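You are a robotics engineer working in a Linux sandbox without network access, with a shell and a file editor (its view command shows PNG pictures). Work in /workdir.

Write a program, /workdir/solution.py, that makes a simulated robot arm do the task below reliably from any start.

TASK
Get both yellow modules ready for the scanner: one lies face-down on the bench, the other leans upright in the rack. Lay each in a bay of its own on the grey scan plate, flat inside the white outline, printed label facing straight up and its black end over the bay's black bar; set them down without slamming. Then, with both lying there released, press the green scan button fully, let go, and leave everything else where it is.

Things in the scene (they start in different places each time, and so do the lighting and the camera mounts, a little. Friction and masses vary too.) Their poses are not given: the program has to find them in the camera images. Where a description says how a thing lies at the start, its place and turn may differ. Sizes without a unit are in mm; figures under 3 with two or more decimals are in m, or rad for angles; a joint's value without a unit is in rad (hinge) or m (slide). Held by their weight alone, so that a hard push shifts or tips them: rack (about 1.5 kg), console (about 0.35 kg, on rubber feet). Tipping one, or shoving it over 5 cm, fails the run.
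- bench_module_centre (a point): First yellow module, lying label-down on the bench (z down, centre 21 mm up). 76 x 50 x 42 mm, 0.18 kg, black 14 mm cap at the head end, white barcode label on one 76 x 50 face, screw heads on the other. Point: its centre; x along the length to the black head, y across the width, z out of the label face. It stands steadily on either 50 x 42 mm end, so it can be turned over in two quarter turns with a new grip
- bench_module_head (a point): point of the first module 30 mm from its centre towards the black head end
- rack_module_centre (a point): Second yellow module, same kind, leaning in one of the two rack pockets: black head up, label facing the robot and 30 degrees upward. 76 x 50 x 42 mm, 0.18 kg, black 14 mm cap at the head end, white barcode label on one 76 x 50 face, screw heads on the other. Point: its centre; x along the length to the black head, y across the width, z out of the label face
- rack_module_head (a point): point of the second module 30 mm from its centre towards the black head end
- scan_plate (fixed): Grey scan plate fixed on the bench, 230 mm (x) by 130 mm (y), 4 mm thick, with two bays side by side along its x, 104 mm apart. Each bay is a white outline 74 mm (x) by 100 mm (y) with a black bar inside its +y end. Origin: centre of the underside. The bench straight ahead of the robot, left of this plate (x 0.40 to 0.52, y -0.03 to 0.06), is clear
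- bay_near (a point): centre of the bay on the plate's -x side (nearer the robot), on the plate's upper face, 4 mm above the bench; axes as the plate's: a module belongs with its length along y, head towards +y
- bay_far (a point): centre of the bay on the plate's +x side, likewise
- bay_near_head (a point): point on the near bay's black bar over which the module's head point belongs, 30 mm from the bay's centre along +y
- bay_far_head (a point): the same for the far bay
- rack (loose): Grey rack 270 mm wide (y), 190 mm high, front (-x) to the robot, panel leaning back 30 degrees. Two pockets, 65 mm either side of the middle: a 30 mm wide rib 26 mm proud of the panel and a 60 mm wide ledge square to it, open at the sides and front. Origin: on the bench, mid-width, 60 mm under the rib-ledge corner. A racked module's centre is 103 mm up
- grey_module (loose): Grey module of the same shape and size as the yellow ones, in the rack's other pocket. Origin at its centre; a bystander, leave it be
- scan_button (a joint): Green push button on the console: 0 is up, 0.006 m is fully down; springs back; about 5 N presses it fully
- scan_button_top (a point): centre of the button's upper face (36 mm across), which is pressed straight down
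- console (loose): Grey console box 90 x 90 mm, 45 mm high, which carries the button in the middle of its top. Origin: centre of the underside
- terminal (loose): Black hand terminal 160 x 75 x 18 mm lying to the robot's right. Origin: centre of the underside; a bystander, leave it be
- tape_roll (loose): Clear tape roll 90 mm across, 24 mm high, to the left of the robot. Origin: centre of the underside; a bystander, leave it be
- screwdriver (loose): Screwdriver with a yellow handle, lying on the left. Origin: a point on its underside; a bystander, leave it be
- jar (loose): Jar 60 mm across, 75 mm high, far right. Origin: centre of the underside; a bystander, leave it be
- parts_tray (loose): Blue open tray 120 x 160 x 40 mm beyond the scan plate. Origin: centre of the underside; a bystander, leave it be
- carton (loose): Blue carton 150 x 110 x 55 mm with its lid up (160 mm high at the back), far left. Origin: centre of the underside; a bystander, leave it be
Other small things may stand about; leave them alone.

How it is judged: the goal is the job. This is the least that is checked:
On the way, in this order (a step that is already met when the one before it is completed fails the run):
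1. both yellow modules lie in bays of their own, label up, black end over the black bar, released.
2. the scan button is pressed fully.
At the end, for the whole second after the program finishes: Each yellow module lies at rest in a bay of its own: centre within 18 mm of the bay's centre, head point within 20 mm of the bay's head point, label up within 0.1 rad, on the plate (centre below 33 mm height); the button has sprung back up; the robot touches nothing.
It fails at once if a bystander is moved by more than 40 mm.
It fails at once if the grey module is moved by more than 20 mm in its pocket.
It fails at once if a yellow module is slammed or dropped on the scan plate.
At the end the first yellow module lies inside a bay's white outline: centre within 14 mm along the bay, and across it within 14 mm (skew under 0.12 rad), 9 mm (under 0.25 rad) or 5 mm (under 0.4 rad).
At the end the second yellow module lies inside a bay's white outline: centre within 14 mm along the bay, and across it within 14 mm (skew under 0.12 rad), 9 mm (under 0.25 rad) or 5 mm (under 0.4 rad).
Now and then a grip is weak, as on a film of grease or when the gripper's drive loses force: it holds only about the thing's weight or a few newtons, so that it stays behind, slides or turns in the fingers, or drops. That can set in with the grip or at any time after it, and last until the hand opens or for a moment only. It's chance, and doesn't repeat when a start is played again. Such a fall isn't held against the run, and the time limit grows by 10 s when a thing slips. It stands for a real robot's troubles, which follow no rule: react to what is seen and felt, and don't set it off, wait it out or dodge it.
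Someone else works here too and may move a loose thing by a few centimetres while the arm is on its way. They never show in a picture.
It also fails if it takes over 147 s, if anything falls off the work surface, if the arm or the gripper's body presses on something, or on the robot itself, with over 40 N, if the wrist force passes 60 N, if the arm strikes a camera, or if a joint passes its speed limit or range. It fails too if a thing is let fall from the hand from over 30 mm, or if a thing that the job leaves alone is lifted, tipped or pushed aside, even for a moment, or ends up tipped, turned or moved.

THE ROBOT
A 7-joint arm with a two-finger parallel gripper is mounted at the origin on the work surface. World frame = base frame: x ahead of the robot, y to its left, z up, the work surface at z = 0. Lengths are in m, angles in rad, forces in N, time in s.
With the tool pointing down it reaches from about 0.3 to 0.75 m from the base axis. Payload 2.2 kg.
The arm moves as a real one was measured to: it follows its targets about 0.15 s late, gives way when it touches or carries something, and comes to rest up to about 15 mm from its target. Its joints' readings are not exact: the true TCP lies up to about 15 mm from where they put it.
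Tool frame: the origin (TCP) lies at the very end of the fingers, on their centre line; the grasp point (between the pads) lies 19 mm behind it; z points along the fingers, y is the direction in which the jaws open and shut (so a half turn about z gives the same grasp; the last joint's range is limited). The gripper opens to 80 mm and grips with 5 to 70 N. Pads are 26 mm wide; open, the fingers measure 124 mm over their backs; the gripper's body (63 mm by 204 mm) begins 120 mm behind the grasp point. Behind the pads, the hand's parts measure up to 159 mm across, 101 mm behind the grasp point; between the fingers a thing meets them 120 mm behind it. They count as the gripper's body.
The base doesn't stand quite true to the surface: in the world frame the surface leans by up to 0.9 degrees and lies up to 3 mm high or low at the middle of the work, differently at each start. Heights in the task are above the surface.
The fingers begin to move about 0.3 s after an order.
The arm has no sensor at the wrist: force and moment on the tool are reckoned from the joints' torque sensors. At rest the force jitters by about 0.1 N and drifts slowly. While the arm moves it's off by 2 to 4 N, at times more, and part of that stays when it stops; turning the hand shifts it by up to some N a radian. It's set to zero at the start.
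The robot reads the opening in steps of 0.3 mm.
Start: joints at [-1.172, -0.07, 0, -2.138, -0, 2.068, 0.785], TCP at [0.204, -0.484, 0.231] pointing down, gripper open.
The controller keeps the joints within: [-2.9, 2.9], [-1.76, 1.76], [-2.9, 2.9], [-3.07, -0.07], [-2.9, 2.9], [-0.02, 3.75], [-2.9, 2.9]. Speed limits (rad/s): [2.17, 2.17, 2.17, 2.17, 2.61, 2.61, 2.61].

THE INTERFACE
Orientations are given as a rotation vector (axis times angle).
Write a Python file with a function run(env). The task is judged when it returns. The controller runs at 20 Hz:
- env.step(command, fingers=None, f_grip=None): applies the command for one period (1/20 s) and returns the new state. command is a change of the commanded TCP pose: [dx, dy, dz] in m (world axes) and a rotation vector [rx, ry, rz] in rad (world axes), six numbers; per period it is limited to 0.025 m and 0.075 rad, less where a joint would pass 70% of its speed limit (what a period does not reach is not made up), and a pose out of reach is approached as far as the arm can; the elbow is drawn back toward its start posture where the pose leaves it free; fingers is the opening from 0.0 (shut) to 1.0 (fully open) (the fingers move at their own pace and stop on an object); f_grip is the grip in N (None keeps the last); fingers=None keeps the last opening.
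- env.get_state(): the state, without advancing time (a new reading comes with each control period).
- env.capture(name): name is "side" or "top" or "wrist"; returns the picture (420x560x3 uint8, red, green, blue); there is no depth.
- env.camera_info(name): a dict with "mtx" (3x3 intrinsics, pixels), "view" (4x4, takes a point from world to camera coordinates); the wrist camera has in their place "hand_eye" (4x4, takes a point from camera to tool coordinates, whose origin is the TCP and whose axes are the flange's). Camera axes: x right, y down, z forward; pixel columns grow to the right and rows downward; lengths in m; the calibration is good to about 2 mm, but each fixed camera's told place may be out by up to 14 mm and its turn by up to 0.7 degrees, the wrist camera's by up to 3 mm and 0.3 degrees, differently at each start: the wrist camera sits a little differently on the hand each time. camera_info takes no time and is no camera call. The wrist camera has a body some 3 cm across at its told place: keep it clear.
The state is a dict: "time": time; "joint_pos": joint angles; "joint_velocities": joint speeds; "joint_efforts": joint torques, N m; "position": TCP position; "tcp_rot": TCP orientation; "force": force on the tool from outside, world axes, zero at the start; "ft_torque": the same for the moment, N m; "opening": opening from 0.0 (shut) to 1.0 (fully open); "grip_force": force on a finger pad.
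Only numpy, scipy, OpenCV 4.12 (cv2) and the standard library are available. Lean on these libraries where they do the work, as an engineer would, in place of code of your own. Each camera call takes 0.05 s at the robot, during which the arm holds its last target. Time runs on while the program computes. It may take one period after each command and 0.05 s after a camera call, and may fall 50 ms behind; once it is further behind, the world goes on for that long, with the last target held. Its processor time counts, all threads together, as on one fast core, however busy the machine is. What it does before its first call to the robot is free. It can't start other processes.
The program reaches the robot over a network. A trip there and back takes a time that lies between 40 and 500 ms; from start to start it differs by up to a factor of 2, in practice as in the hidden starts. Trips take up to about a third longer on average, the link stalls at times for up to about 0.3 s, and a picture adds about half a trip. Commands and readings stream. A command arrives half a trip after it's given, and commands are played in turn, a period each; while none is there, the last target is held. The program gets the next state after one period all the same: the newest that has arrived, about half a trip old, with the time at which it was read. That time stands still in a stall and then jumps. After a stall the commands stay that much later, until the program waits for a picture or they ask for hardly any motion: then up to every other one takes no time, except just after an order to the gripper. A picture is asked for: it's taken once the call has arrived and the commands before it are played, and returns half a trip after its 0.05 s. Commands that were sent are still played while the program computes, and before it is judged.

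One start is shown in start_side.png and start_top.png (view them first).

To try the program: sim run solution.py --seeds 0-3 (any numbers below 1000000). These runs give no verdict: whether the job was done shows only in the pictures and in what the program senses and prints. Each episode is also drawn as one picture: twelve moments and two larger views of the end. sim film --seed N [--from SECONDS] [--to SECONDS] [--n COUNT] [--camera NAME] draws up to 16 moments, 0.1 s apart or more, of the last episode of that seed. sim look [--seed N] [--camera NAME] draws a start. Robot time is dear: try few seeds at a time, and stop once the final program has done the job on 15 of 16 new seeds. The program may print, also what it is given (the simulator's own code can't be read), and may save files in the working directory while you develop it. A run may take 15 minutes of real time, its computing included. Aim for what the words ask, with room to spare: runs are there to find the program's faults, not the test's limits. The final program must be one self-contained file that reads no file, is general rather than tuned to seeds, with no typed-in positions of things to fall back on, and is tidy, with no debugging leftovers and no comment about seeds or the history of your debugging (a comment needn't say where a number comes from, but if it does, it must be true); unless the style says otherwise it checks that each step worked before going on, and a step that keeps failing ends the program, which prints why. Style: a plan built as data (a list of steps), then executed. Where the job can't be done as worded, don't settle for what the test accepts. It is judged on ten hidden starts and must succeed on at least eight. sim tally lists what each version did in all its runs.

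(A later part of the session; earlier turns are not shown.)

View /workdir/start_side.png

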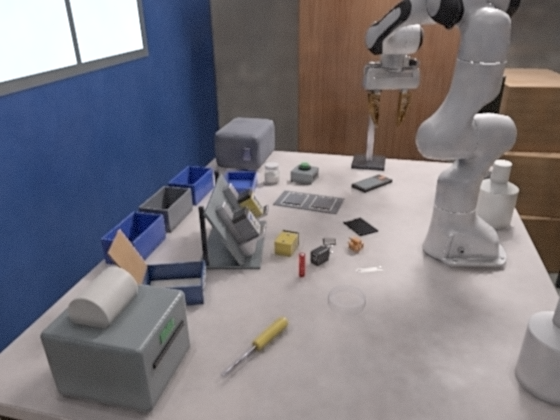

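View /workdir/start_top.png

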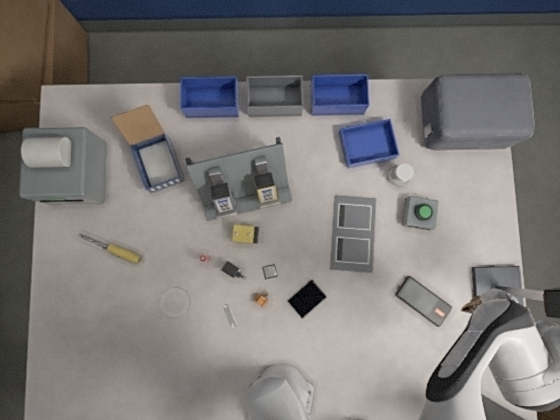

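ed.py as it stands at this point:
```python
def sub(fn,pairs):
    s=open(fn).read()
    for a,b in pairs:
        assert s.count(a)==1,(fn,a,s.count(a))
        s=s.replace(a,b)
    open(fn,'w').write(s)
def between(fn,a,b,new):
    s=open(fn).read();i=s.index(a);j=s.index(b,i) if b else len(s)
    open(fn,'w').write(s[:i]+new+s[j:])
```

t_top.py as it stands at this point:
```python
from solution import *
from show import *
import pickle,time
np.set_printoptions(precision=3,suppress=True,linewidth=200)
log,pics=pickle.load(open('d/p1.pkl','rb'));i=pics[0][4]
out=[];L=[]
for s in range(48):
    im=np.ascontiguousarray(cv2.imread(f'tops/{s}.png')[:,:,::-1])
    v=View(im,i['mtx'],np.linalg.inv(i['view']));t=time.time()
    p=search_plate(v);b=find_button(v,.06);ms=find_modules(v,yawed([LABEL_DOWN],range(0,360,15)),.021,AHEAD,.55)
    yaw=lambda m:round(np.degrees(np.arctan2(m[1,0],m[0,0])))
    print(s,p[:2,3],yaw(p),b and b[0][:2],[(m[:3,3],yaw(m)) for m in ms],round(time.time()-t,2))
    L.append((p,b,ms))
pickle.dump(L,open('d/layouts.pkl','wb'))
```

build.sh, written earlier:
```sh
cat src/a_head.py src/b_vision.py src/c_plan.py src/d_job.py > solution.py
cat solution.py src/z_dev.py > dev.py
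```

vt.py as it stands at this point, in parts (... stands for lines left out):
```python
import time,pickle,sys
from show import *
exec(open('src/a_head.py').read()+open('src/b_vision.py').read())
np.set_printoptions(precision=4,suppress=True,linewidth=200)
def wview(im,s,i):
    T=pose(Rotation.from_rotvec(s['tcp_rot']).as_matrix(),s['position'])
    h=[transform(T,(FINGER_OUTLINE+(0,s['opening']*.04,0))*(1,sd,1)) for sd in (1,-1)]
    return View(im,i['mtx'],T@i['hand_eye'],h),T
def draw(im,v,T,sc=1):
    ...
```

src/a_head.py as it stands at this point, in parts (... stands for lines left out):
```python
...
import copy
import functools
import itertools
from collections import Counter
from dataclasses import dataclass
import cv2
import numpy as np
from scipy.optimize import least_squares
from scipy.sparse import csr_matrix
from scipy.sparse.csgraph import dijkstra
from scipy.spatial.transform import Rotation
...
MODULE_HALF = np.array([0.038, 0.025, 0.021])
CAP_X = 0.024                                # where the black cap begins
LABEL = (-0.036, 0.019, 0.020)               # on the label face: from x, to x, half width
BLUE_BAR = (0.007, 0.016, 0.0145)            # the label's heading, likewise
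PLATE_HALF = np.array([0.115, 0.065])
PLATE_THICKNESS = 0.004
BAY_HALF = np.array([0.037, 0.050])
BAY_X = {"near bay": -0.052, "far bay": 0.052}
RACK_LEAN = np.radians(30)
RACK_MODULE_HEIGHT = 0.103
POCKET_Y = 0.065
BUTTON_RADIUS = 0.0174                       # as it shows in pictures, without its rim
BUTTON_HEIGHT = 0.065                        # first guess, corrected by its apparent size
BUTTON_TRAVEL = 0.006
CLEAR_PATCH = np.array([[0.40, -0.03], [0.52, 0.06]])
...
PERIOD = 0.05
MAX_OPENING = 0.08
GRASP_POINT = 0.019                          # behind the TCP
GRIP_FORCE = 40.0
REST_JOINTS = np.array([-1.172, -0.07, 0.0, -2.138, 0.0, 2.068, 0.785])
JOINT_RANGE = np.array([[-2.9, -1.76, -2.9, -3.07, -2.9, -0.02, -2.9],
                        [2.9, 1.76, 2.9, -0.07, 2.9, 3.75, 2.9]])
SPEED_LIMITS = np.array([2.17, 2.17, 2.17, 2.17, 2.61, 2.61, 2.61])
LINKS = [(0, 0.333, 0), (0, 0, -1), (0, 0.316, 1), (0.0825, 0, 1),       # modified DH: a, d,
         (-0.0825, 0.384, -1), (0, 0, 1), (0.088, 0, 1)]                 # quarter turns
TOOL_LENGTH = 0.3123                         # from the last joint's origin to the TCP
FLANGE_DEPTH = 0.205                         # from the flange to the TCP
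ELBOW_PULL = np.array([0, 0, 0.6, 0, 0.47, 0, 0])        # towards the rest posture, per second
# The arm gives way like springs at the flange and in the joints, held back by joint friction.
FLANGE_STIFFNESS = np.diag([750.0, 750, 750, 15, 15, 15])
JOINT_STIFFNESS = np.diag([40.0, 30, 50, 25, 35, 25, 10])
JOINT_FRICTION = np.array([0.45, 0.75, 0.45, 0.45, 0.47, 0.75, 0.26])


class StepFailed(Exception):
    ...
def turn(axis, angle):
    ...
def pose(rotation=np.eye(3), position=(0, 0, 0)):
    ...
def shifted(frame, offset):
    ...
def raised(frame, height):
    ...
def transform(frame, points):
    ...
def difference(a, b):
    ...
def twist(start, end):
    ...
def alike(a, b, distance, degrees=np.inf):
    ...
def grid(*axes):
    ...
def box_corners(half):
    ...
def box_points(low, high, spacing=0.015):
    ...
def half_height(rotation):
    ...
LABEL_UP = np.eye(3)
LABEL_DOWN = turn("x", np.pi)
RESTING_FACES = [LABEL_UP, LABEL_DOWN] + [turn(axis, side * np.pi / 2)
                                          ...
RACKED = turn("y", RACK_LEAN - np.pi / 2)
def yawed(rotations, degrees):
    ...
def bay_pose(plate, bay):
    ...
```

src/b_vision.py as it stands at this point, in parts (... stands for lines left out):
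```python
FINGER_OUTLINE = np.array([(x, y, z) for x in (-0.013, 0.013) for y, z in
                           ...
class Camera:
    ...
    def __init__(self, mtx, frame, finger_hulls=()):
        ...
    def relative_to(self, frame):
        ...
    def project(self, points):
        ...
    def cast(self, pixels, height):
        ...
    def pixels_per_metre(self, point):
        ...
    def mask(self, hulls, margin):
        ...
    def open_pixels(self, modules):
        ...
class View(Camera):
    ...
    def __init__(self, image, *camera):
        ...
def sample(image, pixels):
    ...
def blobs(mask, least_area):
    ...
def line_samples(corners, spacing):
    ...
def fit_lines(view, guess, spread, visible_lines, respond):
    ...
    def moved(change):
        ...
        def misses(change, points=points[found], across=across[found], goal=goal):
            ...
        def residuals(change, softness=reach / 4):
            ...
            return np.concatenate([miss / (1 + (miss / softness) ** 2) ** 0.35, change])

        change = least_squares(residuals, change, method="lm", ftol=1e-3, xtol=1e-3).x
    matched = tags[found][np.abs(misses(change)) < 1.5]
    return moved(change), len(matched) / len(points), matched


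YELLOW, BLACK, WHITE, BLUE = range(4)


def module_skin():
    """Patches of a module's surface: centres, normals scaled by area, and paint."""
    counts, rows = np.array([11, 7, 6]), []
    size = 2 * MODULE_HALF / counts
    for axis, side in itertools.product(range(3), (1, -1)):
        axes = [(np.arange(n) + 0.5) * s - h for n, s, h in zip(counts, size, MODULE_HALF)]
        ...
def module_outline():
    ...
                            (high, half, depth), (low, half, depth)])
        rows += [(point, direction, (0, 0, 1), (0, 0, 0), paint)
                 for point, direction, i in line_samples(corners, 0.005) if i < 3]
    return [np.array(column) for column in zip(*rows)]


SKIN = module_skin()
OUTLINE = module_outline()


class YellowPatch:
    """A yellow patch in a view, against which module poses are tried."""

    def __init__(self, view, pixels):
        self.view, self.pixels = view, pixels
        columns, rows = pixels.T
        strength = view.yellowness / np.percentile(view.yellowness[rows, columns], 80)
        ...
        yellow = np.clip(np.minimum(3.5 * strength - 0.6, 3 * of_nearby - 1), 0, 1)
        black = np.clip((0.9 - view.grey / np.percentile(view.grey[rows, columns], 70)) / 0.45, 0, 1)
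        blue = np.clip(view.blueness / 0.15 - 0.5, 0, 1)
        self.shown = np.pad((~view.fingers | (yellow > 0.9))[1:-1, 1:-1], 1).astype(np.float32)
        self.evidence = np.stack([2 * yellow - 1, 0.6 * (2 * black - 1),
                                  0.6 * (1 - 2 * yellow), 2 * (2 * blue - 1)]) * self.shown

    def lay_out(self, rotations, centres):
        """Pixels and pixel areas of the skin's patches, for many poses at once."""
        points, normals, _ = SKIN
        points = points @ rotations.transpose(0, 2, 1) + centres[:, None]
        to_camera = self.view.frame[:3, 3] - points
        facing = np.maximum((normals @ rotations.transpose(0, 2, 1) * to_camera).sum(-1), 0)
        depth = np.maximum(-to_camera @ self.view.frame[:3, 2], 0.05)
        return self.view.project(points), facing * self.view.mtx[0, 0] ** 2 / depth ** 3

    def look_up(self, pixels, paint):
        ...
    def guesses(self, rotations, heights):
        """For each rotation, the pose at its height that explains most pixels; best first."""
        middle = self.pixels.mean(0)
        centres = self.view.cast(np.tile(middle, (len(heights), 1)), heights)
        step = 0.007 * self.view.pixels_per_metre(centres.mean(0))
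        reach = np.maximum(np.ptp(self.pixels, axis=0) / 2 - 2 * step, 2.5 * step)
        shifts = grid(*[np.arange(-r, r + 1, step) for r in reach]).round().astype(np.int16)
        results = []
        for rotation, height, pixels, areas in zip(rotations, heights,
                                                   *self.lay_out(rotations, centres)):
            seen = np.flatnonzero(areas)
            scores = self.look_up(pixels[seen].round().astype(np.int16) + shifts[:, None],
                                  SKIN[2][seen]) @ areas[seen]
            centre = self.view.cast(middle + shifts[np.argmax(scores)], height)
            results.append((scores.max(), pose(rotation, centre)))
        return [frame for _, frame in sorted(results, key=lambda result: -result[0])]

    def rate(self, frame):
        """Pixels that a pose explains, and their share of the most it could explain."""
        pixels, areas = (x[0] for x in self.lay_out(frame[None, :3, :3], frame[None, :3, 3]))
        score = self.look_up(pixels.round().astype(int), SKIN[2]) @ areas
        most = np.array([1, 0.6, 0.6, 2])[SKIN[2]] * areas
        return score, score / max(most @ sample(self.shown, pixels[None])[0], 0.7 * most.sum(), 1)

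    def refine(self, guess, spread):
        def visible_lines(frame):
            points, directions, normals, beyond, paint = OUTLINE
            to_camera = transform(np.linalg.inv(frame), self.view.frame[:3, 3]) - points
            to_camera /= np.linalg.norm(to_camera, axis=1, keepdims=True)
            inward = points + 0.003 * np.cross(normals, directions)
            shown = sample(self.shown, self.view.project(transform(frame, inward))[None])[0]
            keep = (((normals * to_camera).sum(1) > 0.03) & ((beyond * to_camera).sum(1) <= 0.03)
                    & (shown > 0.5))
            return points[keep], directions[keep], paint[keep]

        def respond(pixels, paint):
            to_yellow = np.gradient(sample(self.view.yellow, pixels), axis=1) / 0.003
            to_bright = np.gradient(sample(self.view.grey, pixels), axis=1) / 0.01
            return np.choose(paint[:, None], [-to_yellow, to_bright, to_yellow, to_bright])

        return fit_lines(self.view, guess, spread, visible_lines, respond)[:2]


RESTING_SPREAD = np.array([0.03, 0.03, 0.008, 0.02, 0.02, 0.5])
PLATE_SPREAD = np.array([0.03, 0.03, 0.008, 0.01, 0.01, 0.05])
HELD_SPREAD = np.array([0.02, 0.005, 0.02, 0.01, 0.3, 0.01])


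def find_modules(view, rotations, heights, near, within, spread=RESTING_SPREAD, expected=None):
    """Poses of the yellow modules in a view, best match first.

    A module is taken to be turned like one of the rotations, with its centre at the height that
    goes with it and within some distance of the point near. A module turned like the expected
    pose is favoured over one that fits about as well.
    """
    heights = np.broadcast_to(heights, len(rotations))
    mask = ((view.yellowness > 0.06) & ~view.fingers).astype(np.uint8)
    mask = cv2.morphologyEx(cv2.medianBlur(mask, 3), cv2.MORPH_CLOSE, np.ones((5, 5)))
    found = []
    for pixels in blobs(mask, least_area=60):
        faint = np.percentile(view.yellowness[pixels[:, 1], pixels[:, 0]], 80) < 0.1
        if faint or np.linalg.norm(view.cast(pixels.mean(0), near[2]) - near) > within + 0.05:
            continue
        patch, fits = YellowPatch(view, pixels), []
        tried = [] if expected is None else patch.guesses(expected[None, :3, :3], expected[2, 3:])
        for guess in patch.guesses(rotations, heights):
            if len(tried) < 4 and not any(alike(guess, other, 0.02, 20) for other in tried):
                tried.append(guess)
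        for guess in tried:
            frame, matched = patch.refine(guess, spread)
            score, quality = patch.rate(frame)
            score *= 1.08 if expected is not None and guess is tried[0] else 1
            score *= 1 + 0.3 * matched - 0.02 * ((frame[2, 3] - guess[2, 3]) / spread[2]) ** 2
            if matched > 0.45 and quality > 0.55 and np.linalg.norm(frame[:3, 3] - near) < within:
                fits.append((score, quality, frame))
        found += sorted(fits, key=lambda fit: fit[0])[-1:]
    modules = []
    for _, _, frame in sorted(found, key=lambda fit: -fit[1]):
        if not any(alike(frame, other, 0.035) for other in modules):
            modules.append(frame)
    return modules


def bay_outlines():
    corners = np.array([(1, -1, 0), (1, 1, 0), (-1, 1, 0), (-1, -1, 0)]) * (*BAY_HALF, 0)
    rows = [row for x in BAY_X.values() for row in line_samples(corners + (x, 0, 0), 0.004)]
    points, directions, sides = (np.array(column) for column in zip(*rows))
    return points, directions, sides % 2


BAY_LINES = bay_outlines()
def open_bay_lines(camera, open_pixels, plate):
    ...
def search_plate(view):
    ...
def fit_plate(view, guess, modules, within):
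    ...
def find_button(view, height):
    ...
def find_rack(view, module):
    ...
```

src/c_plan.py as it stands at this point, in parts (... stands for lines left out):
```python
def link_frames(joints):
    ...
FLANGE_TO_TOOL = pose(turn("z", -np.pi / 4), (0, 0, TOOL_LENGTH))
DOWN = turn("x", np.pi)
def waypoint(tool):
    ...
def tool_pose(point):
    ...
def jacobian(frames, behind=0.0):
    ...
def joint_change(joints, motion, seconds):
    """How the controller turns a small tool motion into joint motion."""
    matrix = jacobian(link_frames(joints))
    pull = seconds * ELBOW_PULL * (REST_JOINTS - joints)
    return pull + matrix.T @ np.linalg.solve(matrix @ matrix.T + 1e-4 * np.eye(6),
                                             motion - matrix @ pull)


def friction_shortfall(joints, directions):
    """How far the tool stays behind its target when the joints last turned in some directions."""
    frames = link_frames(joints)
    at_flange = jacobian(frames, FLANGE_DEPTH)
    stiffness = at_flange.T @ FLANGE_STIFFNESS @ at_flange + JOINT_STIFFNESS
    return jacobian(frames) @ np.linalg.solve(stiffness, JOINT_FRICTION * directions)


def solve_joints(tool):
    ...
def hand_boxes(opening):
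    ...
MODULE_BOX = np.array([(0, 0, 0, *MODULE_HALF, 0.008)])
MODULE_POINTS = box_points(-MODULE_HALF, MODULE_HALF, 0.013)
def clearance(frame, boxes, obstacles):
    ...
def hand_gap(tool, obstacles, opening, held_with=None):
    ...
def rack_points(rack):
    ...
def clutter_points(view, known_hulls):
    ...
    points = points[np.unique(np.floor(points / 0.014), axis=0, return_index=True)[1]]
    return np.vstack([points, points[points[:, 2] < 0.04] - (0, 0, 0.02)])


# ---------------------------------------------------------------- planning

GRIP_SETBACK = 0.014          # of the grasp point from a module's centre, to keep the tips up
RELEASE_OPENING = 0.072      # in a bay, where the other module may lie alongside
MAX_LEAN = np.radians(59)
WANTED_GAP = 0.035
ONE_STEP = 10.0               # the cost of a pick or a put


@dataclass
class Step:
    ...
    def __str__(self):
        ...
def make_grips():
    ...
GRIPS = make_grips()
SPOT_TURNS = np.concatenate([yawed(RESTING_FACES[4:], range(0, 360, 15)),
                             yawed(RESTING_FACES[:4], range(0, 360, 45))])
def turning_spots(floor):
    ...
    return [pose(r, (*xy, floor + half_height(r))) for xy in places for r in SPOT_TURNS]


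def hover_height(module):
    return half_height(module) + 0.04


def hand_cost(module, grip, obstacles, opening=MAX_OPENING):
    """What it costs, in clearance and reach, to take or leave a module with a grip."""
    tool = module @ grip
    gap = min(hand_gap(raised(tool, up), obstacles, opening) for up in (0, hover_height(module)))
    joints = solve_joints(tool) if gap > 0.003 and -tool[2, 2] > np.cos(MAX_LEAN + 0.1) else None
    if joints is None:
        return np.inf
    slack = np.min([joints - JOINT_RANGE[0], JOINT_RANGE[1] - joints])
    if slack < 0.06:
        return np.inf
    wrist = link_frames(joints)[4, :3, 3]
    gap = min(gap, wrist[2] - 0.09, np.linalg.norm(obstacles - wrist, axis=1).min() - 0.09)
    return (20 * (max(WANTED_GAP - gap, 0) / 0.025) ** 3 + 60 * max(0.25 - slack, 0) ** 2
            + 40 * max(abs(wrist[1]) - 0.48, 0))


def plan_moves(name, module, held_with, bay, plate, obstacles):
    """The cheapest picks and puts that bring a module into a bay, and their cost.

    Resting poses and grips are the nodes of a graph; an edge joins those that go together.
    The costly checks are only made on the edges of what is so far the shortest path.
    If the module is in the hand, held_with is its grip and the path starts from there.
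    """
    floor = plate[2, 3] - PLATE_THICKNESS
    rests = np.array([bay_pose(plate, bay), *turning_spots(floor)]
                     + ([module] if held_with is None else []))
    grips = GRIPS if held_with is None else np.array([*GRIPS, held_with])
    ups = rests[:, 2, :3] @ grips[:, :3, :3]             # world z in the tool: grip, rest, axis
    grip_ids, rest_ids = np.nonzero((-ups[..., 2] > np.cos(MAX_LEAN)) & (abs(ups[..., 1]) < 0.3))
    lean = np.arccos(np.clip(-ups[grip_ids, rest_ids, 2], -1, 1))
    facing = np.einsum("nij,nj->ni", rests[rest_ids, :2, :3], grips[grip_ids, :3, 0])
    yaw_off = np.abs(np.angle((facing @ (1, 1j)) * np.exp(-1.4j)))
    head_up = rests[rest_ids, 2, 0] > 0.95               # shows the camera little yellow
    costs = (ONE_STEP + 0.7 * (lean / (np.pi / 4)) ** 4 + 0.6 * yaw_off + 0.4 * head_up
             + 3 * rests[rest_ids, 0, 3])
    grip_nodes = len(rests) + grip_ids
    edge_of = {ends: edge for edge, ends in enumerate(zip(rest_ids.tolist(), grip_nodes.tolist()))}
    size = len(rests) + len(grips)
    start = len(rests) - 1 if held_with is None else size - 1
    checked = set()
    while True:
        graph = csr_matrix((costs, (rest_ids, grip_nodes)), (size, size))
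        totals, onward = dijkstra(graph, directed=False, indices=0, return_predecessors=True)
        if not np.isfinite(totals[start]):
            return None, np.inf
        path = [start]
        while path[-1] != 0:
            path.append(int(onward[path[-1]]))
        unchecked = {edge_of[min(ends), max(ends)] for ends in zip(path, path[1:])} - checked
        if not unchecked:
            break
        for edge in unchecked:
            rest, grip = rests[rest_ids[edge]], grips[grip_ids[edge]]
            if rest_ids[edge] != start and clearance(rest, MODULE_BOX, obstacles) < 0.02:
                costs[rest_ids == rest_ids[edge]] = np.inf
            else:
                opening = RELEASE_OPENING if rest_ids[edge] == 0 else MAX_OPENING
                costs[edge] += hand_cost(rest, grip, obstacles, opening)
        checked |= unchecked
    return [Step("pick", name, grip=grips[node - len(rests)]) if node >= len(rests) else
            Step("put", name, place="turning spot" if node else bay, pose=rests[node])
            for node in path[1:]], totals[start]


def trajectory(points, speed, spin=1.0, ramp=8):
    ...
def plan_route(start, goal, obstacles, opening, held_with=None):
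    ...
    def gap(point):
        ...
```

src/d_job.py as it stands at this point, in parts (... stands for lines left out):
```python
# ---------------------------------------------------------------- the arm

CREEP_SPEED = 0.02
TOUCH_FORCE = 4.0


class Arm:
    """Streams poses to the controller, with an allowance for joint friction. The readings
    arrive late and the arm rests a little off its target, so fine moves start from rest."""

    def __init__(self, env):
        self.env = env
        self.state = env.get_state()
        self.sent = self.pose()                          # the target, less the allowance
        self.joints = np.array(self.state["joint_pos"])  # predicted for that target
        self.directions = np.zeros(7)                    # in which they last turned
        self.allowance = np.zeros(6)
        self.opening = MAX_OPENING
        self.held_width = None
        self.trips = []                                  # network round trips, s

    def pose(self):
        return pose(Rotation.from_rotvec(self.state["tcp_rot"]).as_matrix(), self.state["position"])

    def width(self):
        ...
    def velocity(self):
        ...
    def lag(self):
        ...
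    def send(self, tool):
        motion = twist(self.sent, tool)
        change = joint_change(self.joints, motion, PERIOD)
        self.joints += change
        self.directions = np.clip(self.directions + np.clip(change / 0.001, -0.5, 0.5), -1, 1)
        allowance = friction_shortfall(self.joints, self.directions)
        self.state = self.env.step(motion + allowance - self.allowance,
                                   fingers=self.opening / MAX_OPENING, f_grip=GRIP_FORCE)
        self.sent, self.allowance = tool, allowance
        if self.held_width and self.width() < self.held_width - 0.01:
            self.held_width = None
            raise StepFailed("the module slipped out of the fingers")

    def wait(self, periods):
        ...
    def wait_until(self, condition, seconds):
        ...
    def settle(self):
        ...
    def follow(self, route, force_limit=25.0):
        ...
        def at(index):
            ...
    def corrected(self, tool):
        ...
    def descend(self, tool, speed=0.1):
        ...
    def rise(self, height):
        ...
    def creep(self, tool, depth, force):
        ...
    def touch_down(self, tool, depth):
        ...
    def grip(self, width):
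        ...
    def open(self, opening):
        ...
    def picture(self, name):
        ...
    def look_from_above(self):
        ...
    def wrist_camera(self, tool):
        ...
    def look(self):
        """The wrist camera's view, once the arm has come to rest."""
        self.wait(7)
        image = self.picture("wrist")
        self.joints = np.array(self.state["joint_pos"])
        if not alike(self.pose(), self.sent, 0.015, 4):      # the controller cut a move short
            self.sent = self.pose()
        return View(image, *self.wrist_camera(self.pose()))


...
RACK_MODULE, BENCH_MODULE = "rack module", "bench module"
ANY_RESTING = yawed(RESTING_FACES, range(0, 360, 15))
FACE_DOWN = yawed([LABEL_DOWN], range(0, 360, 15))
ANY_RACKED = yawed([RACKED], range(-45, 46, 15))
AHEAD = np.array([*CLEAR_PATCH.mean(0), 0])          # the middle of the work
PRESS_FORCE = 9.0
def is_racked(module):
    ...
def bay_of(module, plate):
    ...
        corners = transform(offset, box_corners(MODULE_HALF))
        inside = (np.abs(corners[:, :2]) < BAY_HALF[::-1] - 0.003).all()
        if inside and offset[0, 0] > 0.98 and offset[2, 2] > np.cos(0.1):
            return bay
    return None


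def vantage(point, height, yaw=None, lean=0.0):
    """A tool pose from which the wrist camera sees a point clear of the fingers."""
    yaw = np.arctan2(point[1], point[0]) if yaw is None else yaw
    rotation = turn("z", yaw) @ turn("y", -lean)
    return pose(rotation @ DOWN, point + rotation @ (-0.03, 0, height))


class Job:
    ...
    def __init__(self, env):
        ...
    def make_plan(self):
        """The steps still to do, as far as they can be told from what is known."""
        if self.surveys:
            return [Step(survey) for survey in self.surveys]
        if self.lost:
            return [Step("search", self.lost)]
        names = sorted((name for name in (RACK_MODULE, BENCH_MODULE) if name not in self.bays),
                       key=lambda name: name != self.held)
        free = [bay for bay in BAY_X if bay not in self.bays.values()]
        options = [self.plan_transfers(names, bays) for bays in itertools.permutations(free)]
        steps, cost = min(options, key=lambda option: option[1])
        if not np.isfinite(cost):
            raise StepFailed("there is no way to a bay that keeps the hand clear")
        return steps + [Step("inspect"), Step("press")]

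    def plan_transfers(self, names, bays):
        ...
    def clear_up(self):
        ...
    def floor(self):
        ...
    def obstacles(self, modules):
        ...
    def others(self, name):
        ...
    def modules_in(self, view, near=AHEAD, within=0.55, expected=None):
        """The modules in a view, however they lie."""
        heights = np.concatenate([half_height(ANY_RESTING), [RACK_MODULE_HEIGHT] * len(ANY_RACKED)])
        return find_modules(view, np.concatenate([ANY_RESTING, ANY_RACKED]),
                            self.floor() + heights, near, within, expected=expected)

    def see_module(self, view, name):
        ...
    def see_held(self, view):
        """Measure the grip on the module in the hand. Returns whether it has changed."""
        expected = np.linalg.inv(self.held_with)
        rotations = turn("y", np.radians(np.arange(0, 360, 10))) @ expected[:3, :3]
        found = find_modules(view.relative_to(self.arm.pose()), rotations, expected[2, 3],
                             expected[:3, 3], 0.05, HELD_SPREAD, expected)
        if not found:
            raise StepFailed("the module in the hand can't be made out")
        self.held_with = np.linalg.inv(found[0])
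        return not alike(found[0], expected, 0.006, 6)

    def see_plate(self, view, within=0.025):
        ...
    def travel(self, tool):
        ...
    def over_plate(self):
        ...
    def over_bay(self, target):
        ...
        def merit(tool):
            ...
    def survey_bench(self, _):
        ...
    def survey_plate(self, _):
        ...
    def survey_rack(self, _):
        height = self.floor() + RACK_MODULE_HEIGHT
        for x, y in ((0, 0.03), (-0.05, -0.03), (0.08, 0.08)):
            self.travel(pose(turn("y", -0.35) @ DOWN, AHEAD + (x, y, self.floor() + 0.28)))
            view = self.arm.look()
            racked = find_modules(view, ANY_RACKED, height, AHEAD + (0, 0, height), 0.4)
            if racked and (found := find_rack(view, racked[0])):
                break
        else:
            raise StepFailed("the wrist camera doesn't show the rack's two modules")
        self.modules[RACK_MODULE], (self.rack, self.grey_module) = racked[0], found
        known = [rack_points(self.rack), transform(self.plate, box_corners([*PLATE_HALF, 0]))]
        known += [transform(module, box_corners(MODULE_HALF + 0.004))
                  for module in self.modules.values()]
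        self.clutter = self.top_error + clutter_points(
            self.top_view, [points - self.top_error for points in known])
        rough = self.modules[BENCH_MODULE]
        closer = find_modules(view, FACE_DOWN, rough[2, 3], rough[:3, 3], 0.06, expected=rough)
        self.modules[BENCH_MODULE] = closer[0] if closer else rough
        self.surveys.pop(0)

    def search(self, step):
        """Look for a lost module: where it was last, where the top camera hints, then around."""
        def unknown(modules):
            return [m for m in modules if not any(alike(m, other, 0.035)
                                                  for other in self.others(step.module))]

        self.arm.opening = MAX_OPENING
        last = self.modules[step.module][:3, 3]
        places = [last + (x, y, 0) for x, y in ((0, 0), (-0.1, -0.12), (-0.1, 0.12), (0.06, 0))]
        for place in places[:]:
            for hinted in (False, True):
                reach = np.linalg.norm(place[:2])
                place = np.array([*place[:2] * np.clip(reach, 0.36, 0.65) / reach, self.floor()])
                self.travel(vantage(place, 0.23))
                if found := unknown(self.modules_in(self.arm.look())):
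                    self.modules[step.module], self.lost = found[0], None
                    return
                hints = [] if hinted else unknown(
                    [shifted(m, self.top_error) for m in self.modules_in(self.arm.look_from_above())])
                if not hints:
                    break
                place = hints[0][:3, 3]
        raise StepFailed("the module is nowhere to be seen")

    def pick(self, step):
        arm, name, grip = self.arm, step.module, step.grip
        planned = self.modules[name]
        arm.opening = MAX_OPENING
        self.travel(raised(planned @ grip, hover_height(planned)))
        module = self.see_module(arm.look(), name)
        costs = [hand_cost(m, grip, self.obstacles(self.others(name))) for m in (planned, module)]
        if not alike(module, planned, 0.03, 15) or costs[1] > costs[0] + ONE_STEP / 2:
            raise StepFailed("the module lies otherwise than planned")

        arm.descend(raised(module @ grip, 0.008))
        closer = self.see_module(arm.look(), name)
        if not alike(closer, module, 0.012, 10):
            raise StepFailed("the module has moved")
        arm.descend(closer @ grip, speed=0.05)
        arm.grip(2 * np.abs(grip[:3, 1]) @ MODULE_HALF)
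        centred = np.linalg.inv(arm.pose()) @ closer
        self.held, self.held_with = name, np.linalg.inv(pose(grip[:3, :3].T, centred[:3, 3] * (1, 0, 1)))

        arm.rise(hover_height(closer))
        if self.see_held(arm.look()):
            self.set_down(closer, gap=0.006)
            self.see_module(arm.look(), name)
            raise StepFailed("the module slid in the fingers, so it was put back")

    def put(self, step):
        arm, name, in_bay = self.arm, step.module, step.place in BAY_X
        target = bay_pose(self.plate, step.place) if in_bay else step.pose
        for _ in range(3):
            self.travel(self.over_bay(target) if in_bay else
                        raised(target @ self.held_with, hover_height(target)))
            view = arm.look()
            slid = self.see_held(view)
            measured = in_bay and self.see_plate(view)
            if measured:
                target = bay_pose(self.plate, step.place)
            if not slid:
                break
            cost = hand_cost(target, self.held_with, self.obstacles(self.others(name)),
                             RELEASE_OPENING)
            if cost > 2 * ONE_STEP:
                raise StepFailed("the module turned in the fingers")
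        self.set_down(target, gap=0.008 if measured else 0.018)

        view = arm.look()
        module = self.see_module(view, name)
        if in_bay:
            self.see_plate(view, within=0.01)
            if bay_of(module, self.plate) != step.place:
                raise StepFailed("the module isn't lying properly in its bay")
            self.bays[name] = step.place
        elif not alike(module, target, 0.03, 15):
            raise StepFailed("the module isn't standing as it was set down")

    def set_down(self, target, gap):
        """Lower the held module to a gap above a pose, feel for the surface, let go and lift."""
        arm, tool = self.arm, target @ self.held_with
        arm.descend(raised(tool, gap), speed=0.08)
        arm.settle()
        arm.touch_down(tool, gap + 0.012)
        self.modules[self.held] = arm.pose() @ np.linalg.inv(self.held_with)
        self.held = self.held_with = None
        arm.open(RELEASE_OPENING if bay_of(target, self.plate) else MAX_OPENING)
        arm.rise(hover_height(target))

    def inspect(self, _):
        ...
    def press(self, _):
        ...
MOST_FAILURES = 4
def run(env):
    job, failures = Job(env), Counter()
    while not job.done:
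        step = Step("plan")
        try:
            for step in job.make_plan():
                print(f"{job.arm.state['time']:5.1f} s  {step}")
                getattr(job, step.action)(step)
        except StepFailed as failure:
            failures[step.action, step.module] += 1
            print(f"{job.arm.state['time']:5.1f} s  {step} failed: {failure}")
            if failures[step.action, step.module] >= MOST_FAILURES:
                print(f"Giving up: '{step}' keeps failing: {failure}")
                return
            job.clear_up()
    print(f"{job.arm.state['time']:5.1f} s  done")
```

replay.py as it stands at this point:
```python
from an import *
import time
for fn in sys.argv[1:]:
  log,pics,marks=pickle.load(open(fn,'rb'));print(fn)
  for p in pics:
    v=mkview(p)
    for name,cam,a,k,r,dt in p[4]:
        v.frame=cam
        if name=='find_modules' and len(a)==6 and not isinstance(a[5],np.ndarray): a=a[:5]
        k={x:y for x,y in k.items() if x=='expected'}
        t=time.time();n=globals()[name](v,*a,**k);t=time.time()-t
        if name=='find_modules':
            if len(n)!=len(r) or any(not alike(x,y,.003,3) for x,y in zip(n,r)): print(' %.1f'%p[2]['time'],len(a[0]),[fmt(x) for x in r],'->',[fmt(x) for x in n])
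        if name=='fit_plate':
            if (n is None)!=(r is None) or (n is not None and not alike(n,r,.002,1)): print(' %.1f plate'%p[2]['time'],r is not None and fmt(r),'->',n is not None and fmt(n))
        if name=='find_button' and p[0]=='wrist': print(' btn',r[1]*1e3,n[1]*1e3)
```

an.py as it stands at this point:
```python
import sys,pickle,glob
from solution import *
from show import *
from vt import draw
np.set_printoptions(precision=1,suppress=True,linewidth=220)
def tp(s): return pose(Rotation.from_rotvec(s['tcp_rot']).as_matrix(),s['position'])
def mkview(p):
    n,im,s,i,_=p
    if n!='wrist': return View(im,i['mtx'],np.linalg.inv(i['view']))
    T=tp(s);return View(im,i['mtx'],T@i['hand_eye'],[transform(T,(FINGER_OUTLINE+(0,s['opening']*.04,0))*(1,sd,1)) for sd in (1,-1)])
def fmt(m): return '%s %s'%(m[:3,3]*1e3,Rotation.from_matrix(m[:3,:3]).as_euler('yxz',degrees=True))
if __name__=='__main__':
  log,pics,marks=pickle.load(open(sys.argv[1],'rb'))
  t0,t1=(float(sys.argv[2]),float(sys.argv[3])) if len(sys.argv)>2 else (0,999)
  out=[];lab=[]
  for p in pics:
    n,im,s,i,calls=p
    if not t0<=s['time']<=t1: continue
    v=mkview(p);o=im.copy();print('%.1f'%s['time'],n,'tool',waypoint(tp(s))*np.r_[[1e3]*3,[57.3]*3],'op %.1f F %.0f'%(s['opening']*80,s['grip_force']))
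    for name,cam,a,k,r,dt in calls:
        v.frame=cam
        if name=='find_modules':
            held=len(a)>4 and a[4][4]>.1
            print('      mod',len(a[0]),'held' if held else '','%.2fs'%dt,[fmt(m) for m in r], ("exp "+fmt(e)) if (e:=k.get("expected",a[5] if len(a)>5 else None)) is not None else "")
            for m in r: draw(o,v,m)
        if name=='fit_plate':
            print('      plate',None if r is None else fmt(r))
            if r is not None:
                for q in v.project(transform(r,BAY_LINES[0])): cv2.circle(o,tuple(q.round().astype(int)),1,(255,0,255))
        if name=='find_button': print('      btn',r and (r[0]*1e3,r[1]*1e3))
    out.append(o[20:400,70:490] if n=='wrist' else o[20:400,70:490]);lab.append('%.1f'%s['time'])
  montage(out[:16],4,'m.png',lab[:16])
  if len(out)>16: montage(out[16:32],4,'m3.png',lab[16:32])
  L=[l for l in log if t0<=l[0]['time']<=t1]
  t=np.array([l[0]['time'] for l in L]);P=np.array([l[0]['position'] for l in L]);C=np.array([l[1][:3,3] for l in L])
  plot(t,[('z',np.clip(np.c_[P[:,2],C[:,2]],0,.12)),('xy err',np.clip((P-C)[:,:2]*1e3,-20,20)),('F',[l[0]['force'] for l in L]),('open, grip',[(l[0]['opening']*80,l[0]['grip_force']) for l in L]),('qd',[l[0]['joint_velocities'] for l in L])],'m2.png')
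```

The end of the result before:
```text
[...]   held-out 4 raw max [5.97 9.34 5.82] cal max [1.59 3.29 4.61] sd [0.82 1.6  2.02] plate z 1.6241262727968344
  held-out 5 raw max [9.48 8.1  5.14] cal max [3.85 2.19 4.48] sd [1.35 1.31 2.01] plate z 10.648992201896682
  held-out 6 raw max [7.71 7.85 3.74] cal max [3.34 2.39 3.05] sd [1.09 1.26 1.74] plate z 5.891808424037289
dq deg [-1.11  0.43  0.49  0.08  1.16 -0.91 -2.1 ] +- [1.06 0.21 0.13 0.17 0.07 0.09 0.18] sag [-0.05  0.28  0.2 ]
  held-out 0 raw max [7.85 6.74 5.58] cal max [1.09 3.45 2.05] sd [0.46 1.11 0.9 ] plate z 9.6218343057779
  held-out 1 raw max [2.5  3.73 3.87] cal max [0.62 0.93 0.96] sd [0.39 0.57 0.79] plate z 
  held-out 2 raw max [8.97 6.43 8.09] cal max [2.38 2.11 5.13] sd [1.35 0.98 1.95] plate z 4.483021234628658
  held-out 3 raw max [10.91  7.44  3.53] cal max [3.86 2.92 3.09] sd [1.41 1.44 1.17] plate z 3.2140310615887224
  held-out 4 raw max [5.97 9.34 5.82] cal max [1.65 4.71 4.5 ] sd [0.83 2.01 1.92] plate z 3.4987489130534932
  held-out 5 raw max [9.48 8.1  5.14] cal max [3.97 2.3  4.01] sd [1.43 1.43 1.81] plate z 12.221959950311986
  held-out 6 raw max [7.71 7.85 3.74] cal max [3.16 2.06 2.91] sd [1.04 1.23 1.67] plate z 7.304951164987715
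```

```bash
cd /workdir; python3 - <<'E'
from ed import *
sub('src/a_head.py',[("ELBOW_PULL =","""# True joint angles less their readings, calibrated by viewing fixed things from many postures.
JOINT_OFFSETS = np.radians([0, 0.6, 0.45, 0.22, 1.17, -0.8, -1.9])
ELBOW_PULL =""")])
between('src/b_vision.py','class YellowPatch','    def lay_out','''class Patch:
    """A patch of a view that may show a module, against which poses are tried. For a module in
    the hand, the view is relative to the tool."""

    def __init__(self, view, pixels, in_hand):
        self.view, self.pixels, self.in_hand = view, pixels, in_hand
        self.spread = HELD_SPREAD if in_hand else RESTING_SPREAD
        columns, rows = pixels.T
        strength = view.yellowness / max(np.percentile(view.yellowness[rows, columns], 80), 0.1)
        of_nearby = view.boosted / np.maximum(cv2.dilate(view.boosted, np.ones((7, 7))), 0.01)
        yellow = np.clip(np.minimum(3.5 * strength - 0.6, 3 * of_nearby - 1), 0, 1)
        brightness = view.grey / max(np.percentile(view.grey[rows, columns], 70), 0.6)
        black = np.clip((0.9 - brightness) / 0.45, 0, 1)
        blue = np.clip(view.blueness / 0.15 - 0.5, 0, 1)
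        self.shown = np.pad((~view.fingers | (yellow > 0.9))[1:-1, 1:-1], 1).astype(np.float32)
        self.evidence = np.stack([weight * (2 * paint - 1) * self.shown for weight, paint
                                  in zip(PAINT_WEIGHTS, (yellow, black, 1 - yellow, blue))])

''')
s=open('src/b_vision.py').read()
i=s.index('RESTING_SPREAD = ');j=s.index('def find_modules');spreads=s[i:j]
s=s[:i]+s[j:]
s=s.replace("OUTLINE = module_outline()\n","OUTLINE = module_outline()\n# How far a first guess may be out: along x, y and z, and turned about them.\n"+spreads.rstrip()+"\n")
open('src/b_vision.py','w').write(s)
sub('src/b_vision.py',[
("YELLOW, BLACK, WHITE, BLUE = range(4)\n","YELLOW, BLACK, WHITE, BLUE = range(4)\nPAINT_WEIGHTS = np.array([1, 0.6, 0.6, 2], np.float32)\n"),
("np.array([1, 0.6, 0.6, 2])[SKIN[2]]","PAINT_WEIGHTS[SKIN[2]]"),
("2 * step, 2.5 * step)","2 * step, 4 * step)"),
("def refine(self, guess, spread):","def refine(self, guess):"),
("""                    & (shown > 0.5))
""","""                    & (shown > 0.5))
            if self.in_hand:                 # the pads bulge over the edges that they press on
                x, y, z = transform(frame, points).T
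                keep &= (x > 0.016) | (z > 0.004) | (abs(y) < 0.9 * abs(y).max())
"""),
("guess, spread, visible_lines, respond)[:2]\n",'''guess, self.spread, visible_lines, respond)[:2]

    def best_fit(self, rotations, heights, expected):
        """The quality and pose of the best fit, or None. A module turned like the expected pose
        is favoured over one that fits about as well."""
        tried = [] if expected is None else self.guesses(expected[None, :3, :3], expected[2, 3:])
        for guess in self.guesses(rotations, heights):
            if len(tried) < 4 and not any(alike(guess, other, 0.02, 20) for other in tried):
                tried.append(guess)
        fits = []
        for guess in tried:
            frame, matched = self.refine(guess)
            score, quality = self.rate(frame)
            score *= 1.08 if expected is not None and guess is tried[0] else 1
            score *= 1 + 0.3 * matched - 0.02 * ((frame - guess)[2, 3] / self.spread[2]) ** 2
            if matched > 0.45 and quality > 0.55:
                fits.append((score, quality, frame))
        return max(fits, key=lambda fit: fit[0])[1:] if fits else None
''')])
between('src/b_vision.py','def find_modules','def bay_outlines','''def find_modules(view, rotations, heights, near, within, expected=None, in_hand=False):
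    """Poses of the yellow modules in a view, best match first.

    A module is taken to be turned like one of the rotations, with its centre at the height that
    goes with it and within some distance of the point near.
    """
    def close(fit):
        return fit and np.linalg.norm(fit[1][:3, 3] - near) < within

    heights = np.broadcast_to(heights, len(rotations))
    mask = ((view.yellowness > 0.06) & ~view.fingers).astype(np.uint8)
    mask = cv2.morphologyEx(cv2.medianBlur(mask, 3), cv2.MORPH_CLOSE, np.ones((5, 5)))
    fits = [Patch(view, pixels, in_hand).best_fit(rotations, heights, expected)
            for pixels in blobs(mask, least_area=60)
            if np.percentile(view.yellowness[pixels[:, 1], pixels[:, 0]], 80) > 0.1
            and np.linalg.norm(view.cast(pixels.mean(0), near[2]) - near) < within + 0.05]
    if expected is not None and not any(map(close, fits)):       # it may show little yellow
        outline = view.mask([transform(expected, box_corners(MODULE_HALF))], margin=1)
        fits = [Patch(view, pixels, in_hand).best_fit(expected[None, :3, :3], expected[2, 3:], None)
                for pixels in blobs(outline, least_area=60)]
    modules = []
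    for _, frame in sorted(filter(close, fits), key=lambda fit: -fit[0]):
        if not any(alike(frame, other, 0.035) for other in modules):
            modules.append(frame)
    return modules


''')
between('src/c_plan.py','def hand_cost','def plan_moves','''def grip_width(grip):
    return 2 * np.abs(grip[:3, 1]) @ MODULE_HALF


def best_opening(module, grip, obstacles):
    """How far to open round a module, less than fully where it is tight, and the clearance."""
    def gap(opening):
        return min(hand_gap(raised(module @ grip, up), obstacles, opening)
                   for up in (0, hover_height(module)))

    wide_gap, narrow = gap(MAX_OPENING), round(grip_width(grip) + 0.02, 3)
    if wide_gap < 0.03 and (narrow_gap := gap(narrow)) > wide_gap + 0.003:
        return narrow, narrow_gap
    return MAX_OPENING, wide_gap


def hand_cost(module, grip, obstacles):
    """What it costs, in clearance and reach, to take or leave a module with a grip."""
    tool = module @ grip
    gap = best_opening(module, grip, obstacles)[1]
    joints = solve_joints(tool) if gap > 0.003 and -tool[2, 2] > np.cos(MAX_LEAN + 0.1) else None
    if joints is None:
        return np.inf
    slack = np.min([joints - JOINT_RANGE[0], JOINT_RANGE[1] - joints])
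    if slack < 0.06:
        return np.inf
    wrist = link_frames(joints)[4, :3, 3]
    gap = min(gap, wrist[2] - 0.09, np.linalg.norm(obstacles - wrist, axis=1).min() - 0.09)
    return (20 * (max(WANTED_GAP - gap, 0) / 0.025) ** 3 + 60 * max(0.25 - slack, 0) ** 2
            + 40 * max(abs(wrist[1]) - 0.48, 0))


''')
sub('src/c_plan.py',[("RELEASE_OPENING = 0.072      # in a bay, where the other module may lie alongside\n",""),
("""                opening = RELEASE_OPENING if rest_ids[edge] == 0 else MAX_OPENING
                costs[edge] += hand_cost(rest, grip, obstacles, opening)""","""                costs[edge] += hand_cost(rest, grip, obstacles)"""),
("""    head_up = rests[rest_ids, 2, 0] > 0.95               # shows the camera little yellow
    costs = (ONE_STEP + 0.7 * (lean / (np.pi / 4)) ** 4 + 0.6 * yaw_off + 0.4 * head_up
""","""    # Standing head up, a module shows little but its cap to a camera on the hand's upper side.
    poor_view = (rests[rest_ids, 2, 0] > 0.95) * (ups[grip_ids, rest_ids, 0] > 0) * np.cos(lean)
    costs = (ONE_STEP + 0.7 * (lean / (np.pi / 4)) ** 4 + 0.6 * yaw_off + 4 * poor_view
"""),
])
sub('src/d_job.py',[
("""        self.joints = np.array(self.state["joint_pos"])  # predicted for that target
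""","""        self.joints = self.state["joint_pos"] + JOINT_OFFSETS        # predicted for that target
"""),
("self.allowance = np.zeros(6)","self.allowance = allowance(self.joints, self.directions)"),
("""        return pose(Rotation.from_rotvec(self.state["tcp_rot"]).as_matrix(), self.state["position"])""","""        return link_frames(self.state["joint_pos"] + JOINT_OFFSETS)[7]"""),
("""        allowance = friction_shortfall(self.joints, self.directions)
        self.state = self.env.step(motion + allowance - self.allowance,
                                   fingers=self.opening / MAX_OPENING, f_grip=GRIP_FORCE)
        self.sent, self.allowance = tool, allowance
""","""        before, self.allowance = self.allowance, allowance(self.joints, self.directions)
        self.state = self.env.step(motion + self.allowance - before,
                                   fingers=self.opening / MAX_OPENING, f_grip=GRIP_FORCE)
        self.sent = tool
"""),
("""        self.joints = np.array(self.state["joint_pos"])
""","""        self.joints = self.state["joint_pos"] + JOINT_OFFSETS
"""),
("with an allowance for joint friction. The readings\n    arrive late","with an allowance for the joints' errors. The readings\n    arrive late"),
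("self.floor() + heights, near, within, expected=expected)","self.floor() + heights, near, within, expected)"),
("0.05, HELD_SPREAD, expected)","0.05, expected, in_hand=True)"),
("0.06, expected=rough)","0.06, rough)"),
("""        arm.opening = MAX_OPENING
        self.travel(raised(planned""","""        arm.opening = best_opening(planned, grip, self.obstacles(self.others(name)))[0]
        self.travel(raised(planned"""),
("arm.grip(2 * np.abs(grip[:3, 1]) @ MODULE_HALF)","arm.grip(grip_width(grip))"),
("""            cost = hand_cost(target, self.held_with, self.obstacles(self.others(name)),
                             RELEASE_OPENING)
            if cost > 2 * ONE_STEP:""","""            if hand_cost(target, self.held_with, self.obstacles(self.others(name))) > 2 * ONE_STEP:"""),
("""        arm, tool = self.arm, target @ self.held_with
""","""        arm, tool = self.arm, target @ self.held_with
        opening = best_opening(target, self.held_with, self.obstacles(self.others(self.held)))[0]
"""),
("arm.open(RELEASE_OPENING if bay_of(target, self.plate) else MAX_OPENING)","arm.open(opening)"),
("""def vantage(point, height, yaw=None, lean=0.0):""","def vantage(point, height, yaw=None):"),
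("""    yaw = np.arctan2(point[1], point[0]) if yaw is None else yaw
    rotation = turn("z", yaw) @ turn("y", -lean)
""","""    rotation = turn("z", np.arctan2(point[1], point[0]) if yaw is None else yaw)
"""),
("""        if not np.isfinite(cost):
""","""        if not np.isfinite(cost):
            self.lost = None if self.held else names[0]          # have another look at it
"""),
("""                getattr(job, step.action)(step)
""","""                getattr(job, step.action)(step)
                failures[step.action, step.module] = 0
"""),
("""        centred = np.linalg.inv(arm.pose()) @ closer
        self.held, self.held_with = name, np.linalg.inv(pose(grip[:3, :3].T, centred[:3, 3] * (1, 0, 1)))
""","""        # The pads square and centre the module across the jaws; the rest stays as it lay.
        x, _, z = transform(np.linalg.inv(arm.pose()), closer[:3, 3])
        self.held, self.held_with = name, np.linalg.inv(pose(grip[:3, :3].T, (x, 0, z)))
"""),
])
sub('src/c_plan.py',[('''def friction_shortfall(joints, directions):
    """How far the tool stays behind its target when the joints last turned in some directions."""''','''def allowance(joints, directions):
    """What to add to a tool target to make up for the joints' offsets, and for their friction
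    when they last turned in some directions."""'''),
("    return jacobian(frames) @ np.linalg.solve(stiffness, JOINT_FRICTION * directions)","    held_back = np.linalg.solve(stiffness, JOINT_FRICTION * directions)\n    return jacobian(frames) @ (held_back - JOINT_OFFSETS)")])
sub('replay.py',[("""        if name=='find_modules' and len(a)==6 and not isinstance(a[5],np.ndarray): a=a[:5]
        k={x:y for x,y in k.items() if x=='expected'}
""","""        k={x:y for x,y in k.items() if x in('expected','in_hand')}
        if name=='find_modules' and len(a)>4 and np.ndim(a[4])==1:
            k=dict(in_hand=True,expected=a[5] if isinstance(a[5],np.ndarray) else None);a=a[:4]
""")])
sub('an.py',[("held=len(a)>4 and a[4][4]>.1","held=k.get('in_hand')"),("a[5] if len(a)>5 else None","a[4] if len(a)>4 else None"),("def tp(s): return pose(Rotation.from_rotvec(s['tcp_rot']).as_matrix(),s['position'])","def tp(s): return link_frames(s['joint_pos']+JOINT_OFFSETS)[7]"),("P=np.array([l[0]['position'] for l in L])","P=np.array([tp(l[0])[:3,3] for l in L])")])
E
sh build.sh; mkdir -p old; mv d/r_* old/; python3 replay.py old/r_*.pkl;  python3 t_top.py | awk '{print $1,$(NF-1)}' | tr '\n' ' '; sed -i 's/bx=hand_boxes(.*/bx=hand_boxes(best_opening(m,g,ob)[0])/' t_plan.py; python3 t_plan.py 0 3 11 15 16 21 23 25 27
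```

```text
old/r_222949816.pkl
 16.4 1 [] -> ['[-0.8 -1.5 -4.2] [ 154.6   -0.1 -179.9]']
 48.5 1 [] -> ['[ 1.2 -1.6 -5.8] [-44.9   0.2 179.9]']
 56.8 1 [] -> ['[421.8  24.9  35.9] [91.8  0.9 77.7]']
 56.8 151 [] -> ['[421.8  24.8  36.1] [91.8  1.  77.7]']
 62.9 1 [] -> ['[422.6  25.   36.5] [  88.6   -0.7 -102. ]']
 82.7 plate False -> [ 479.  -170.9    4.3] [-0.5 -1.1 13.5]
 95.5 1 ['[-0.3 -1.1 -2.1] [-177.5   -0.  -179.9]'] -> ['[-3.5 -1.4 -2.8] [-169.8   -0.  -179.9]']
 btn [ 463.7 -537.2   67.6] [ 464.8 -538.2   74.5]
old/r_223384687.pkl
 9.4 151 [] -> ['[517.4 -55.8 110.5] [-59.6   0.9 -17. ]']
 11.7 151 ['[531.4 265.8  19.2] [-179.8   -0.9   72.8]'] -> ['[531.5 265.5  19.5] [-179.8   -0.9   72.6]', '[518.7 -64.  113.9] [-59.5   0.1 -16.8]']
 14.1 151 [] -> ['[519.5 -65.6 100.6] [-60.2  -1.  -15.8]']
 16.7 151 ['[531.8 264.9  24.5] [179.8  -1.3  73. ]', '[517.8 -64.7 111.9] [-60.1   1.2 -18.6]'] -> ['[517.7 -64.5 112.2] [-60.1   1.2 -18.4]', '[531.7 264.8  24.8] [179.8  -1.3  72.9]']
 20.5 151 [] -> ['[517.8 -55.6 111. ] [-60.2   0.6 -17.1]']
 22.8 151 ['[531.2 267.6  18.1] [-179.9   -0.6   73.7]'] -> ['[531.3 267.5  18.3] [-179.9   -0.7   73.6]', '[518.  -63.5 106.5] [-60.    0.4 -17.8]']
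 25.2 151 [] -> ['[519.6 -65.7 101.6] [-60.5  -0.6 -15.8]']
 27.8 151 ['[531.9 264.6  23.9] [179.8  -1.2  72.9]', '[517.6 -64.7 112.1] [-59.7   1.3 -18.8]'] -> ['[517.6 -64.8 112. ] [-59.9   1.2 -18.7]', '[531.9 264.7  23.8] [179.7  -1.2  73. ]']
 31.7 151 [] -> ['[517.9 -55.6 110.8] [-59.7   0.7 -17. ]']
 34.0 151 ['[531.3 266.4  19.7] [-179.9   -0.5   74. ]'] -> ['[518.4 -63.5 106.5] [-60.4   0.8 -17.4]', '[531.1 267.2  18.7] [-179.9   -0.5   74.1]']
 36.4 151 [] -> ['[519.8 -65.7 101.6] [-60.8  -0.5 -16. ]']
 42.7 151 [] -> ['[518.  -55.4 110.4] [-60.3   0.6 -17.2]']
old/r_223423762.pkl
 34.7 36 ['[-2.3  1.3 -0.7] [  9.1   0.1 179.8]'] -> ['[-1.1  1.5 -2. ] [   4.9   -0.1 -180. ]']
 btn [ 448.2 -526.7   61.4] [ 449.4 -527.7   69.8]
old/r_223622807.pkl
old/r_223624362.pkl
 42.5 36 ['[-0.4  1.1 -0.7] [ 32.4  -0.1 180. ]'] -> ['[-0.4  1.3 -3.4] [ 35.8   0.  179.9]']
 60.7 151 ['[427.4 -13.4  25.4] [-91.1   1.8  43.1]'] -> []
old/r_223629156.pkl
 30.4 36 ['[ 0.9  1.4 -2.5] [-44.3  -0.3 179.8]'] -> ['[ 1.8  1.9 -5.6] [-45.8  -0.2 179.6]']
 52.3 36 ['[ 1.   1.5 -1.6] [-147.6    0.5 -179.9]'] -> ['[ 1.   1.5 -4.5] [-143.2   -0.   180. ]']
 btn [ 460.8 -524.3   77.4] [ 460.8 -524.3   77.4]
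old/r_223633713.pkl
 29.9 36 ['[ 0.3  0.6 -1. ] [-43.5  -0.1 179.7]'] -> ['[ 1.7  0.7 -5.8] [-46.   -0.2 179.9]']
 btn [ 570.6 -308.3   74.6] [ 570.6 -308.3   74.6]
0 -80)] 1 -75)] 2 -90)] 3 -107)] 4 -68)] 5 -90)] 6 -69)] 7 -100)] 8 -88)] 9 -81)] 10 -109)] 11 -88)] 12 -70)] 13 -107)] 14 -60)] 15 -100)] 16 -114)] 17 -109)] 18 -68)] 19 -112)] 20 -69)] 21 -93)] 22 -101)] 23 -140)] 24 -85)] 25 -106)] 26 -84)] 27 -89)] 28 -124)] 29 -56)] 30 -128)] 31 -46)] 32 -98)] 33 -80)] 34 -116)] 35 -91)] 36 -71)] 37 -96)] 38 -62)] 39 -72)] 40 -95)] 41 -109)] 42 -64)] 43 -100)] 44 -100)] 45 -96)] 46 -115)] 47 -81)] 0 1.8s 1168 i L35/168 y-12 g38 | un L24/81 y81 g40 | i L54/100 y99 g21 | ut0.42 L34/-60 y119 g31 | i L45/119 y120 g40 | uf L44/-98 y82 g28
3 2.7s 1044 i L35/162 y-18 g38 | uf L24/86 y86 g40 | i L35/-107 y72 g24 | ut0.42 L54/119 y119 g28 | i L34/-60 y119 g29 | un L54/86 y86 g24
11 1.7s 1257 i L35/178 y-2 g38 | un L24/78 y77 g40 | i L55/-88 y91 g32 | ut0.42 L35/59 y59 g28 | i L54/-120 y59 g40 | uf L35/78 y78 g30
15 1.7s 884 i L35/172 y-8 g38 | uf L24/65 y65 g40 | i L34/81 y80 g40 | ut0.42 L55/-105 y75 g37 | i L35/75 y75 g30 | un L54/-114 y65 g24
16 1.8s 1272 i L35/174 y-6 g38 | uf L24/86 y86 g40 | i L35/-114 y65 g24 | ut0.42 L54/119 y119 g26 | i L34/-60 y119 g31 | un L54/86 y86 g24
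21 2.0s 769 i L35/168 y-11 g38 | un L24/65 y65 g40 | i L54/86 y86 g38 | ut0.42 L35/-45 y135 g15 | i L45/135 y135 g40 | uf L44/-114 y66 g28
23 0.1s 1040 i L35/158 y-22 g38 | un L24/78 y78 g40 | i L44/40 y40 g31 | ut0.42 L45/-105 y75 g40 | i L45/75 y75 g30 | uf L44/-102 y78 g28
25 0.1s 777 i L24/-170 y9 g38 | un L35/86 y86 g40 | i L45/-105 y74 g33 | ut0.42 L45/75 y75 g33 | i L54/-105 y75 g40 | uf L35/86 y86 g30
27 0.1s 1025 i L35/-180 y0 g38 | un L24/73 y74 g40 | i L44/91 y91 g32 | ut0.45 L45/-105 y75 g40 | i L45/75 y75 g40 | uf L44/-106 y73 g28
```

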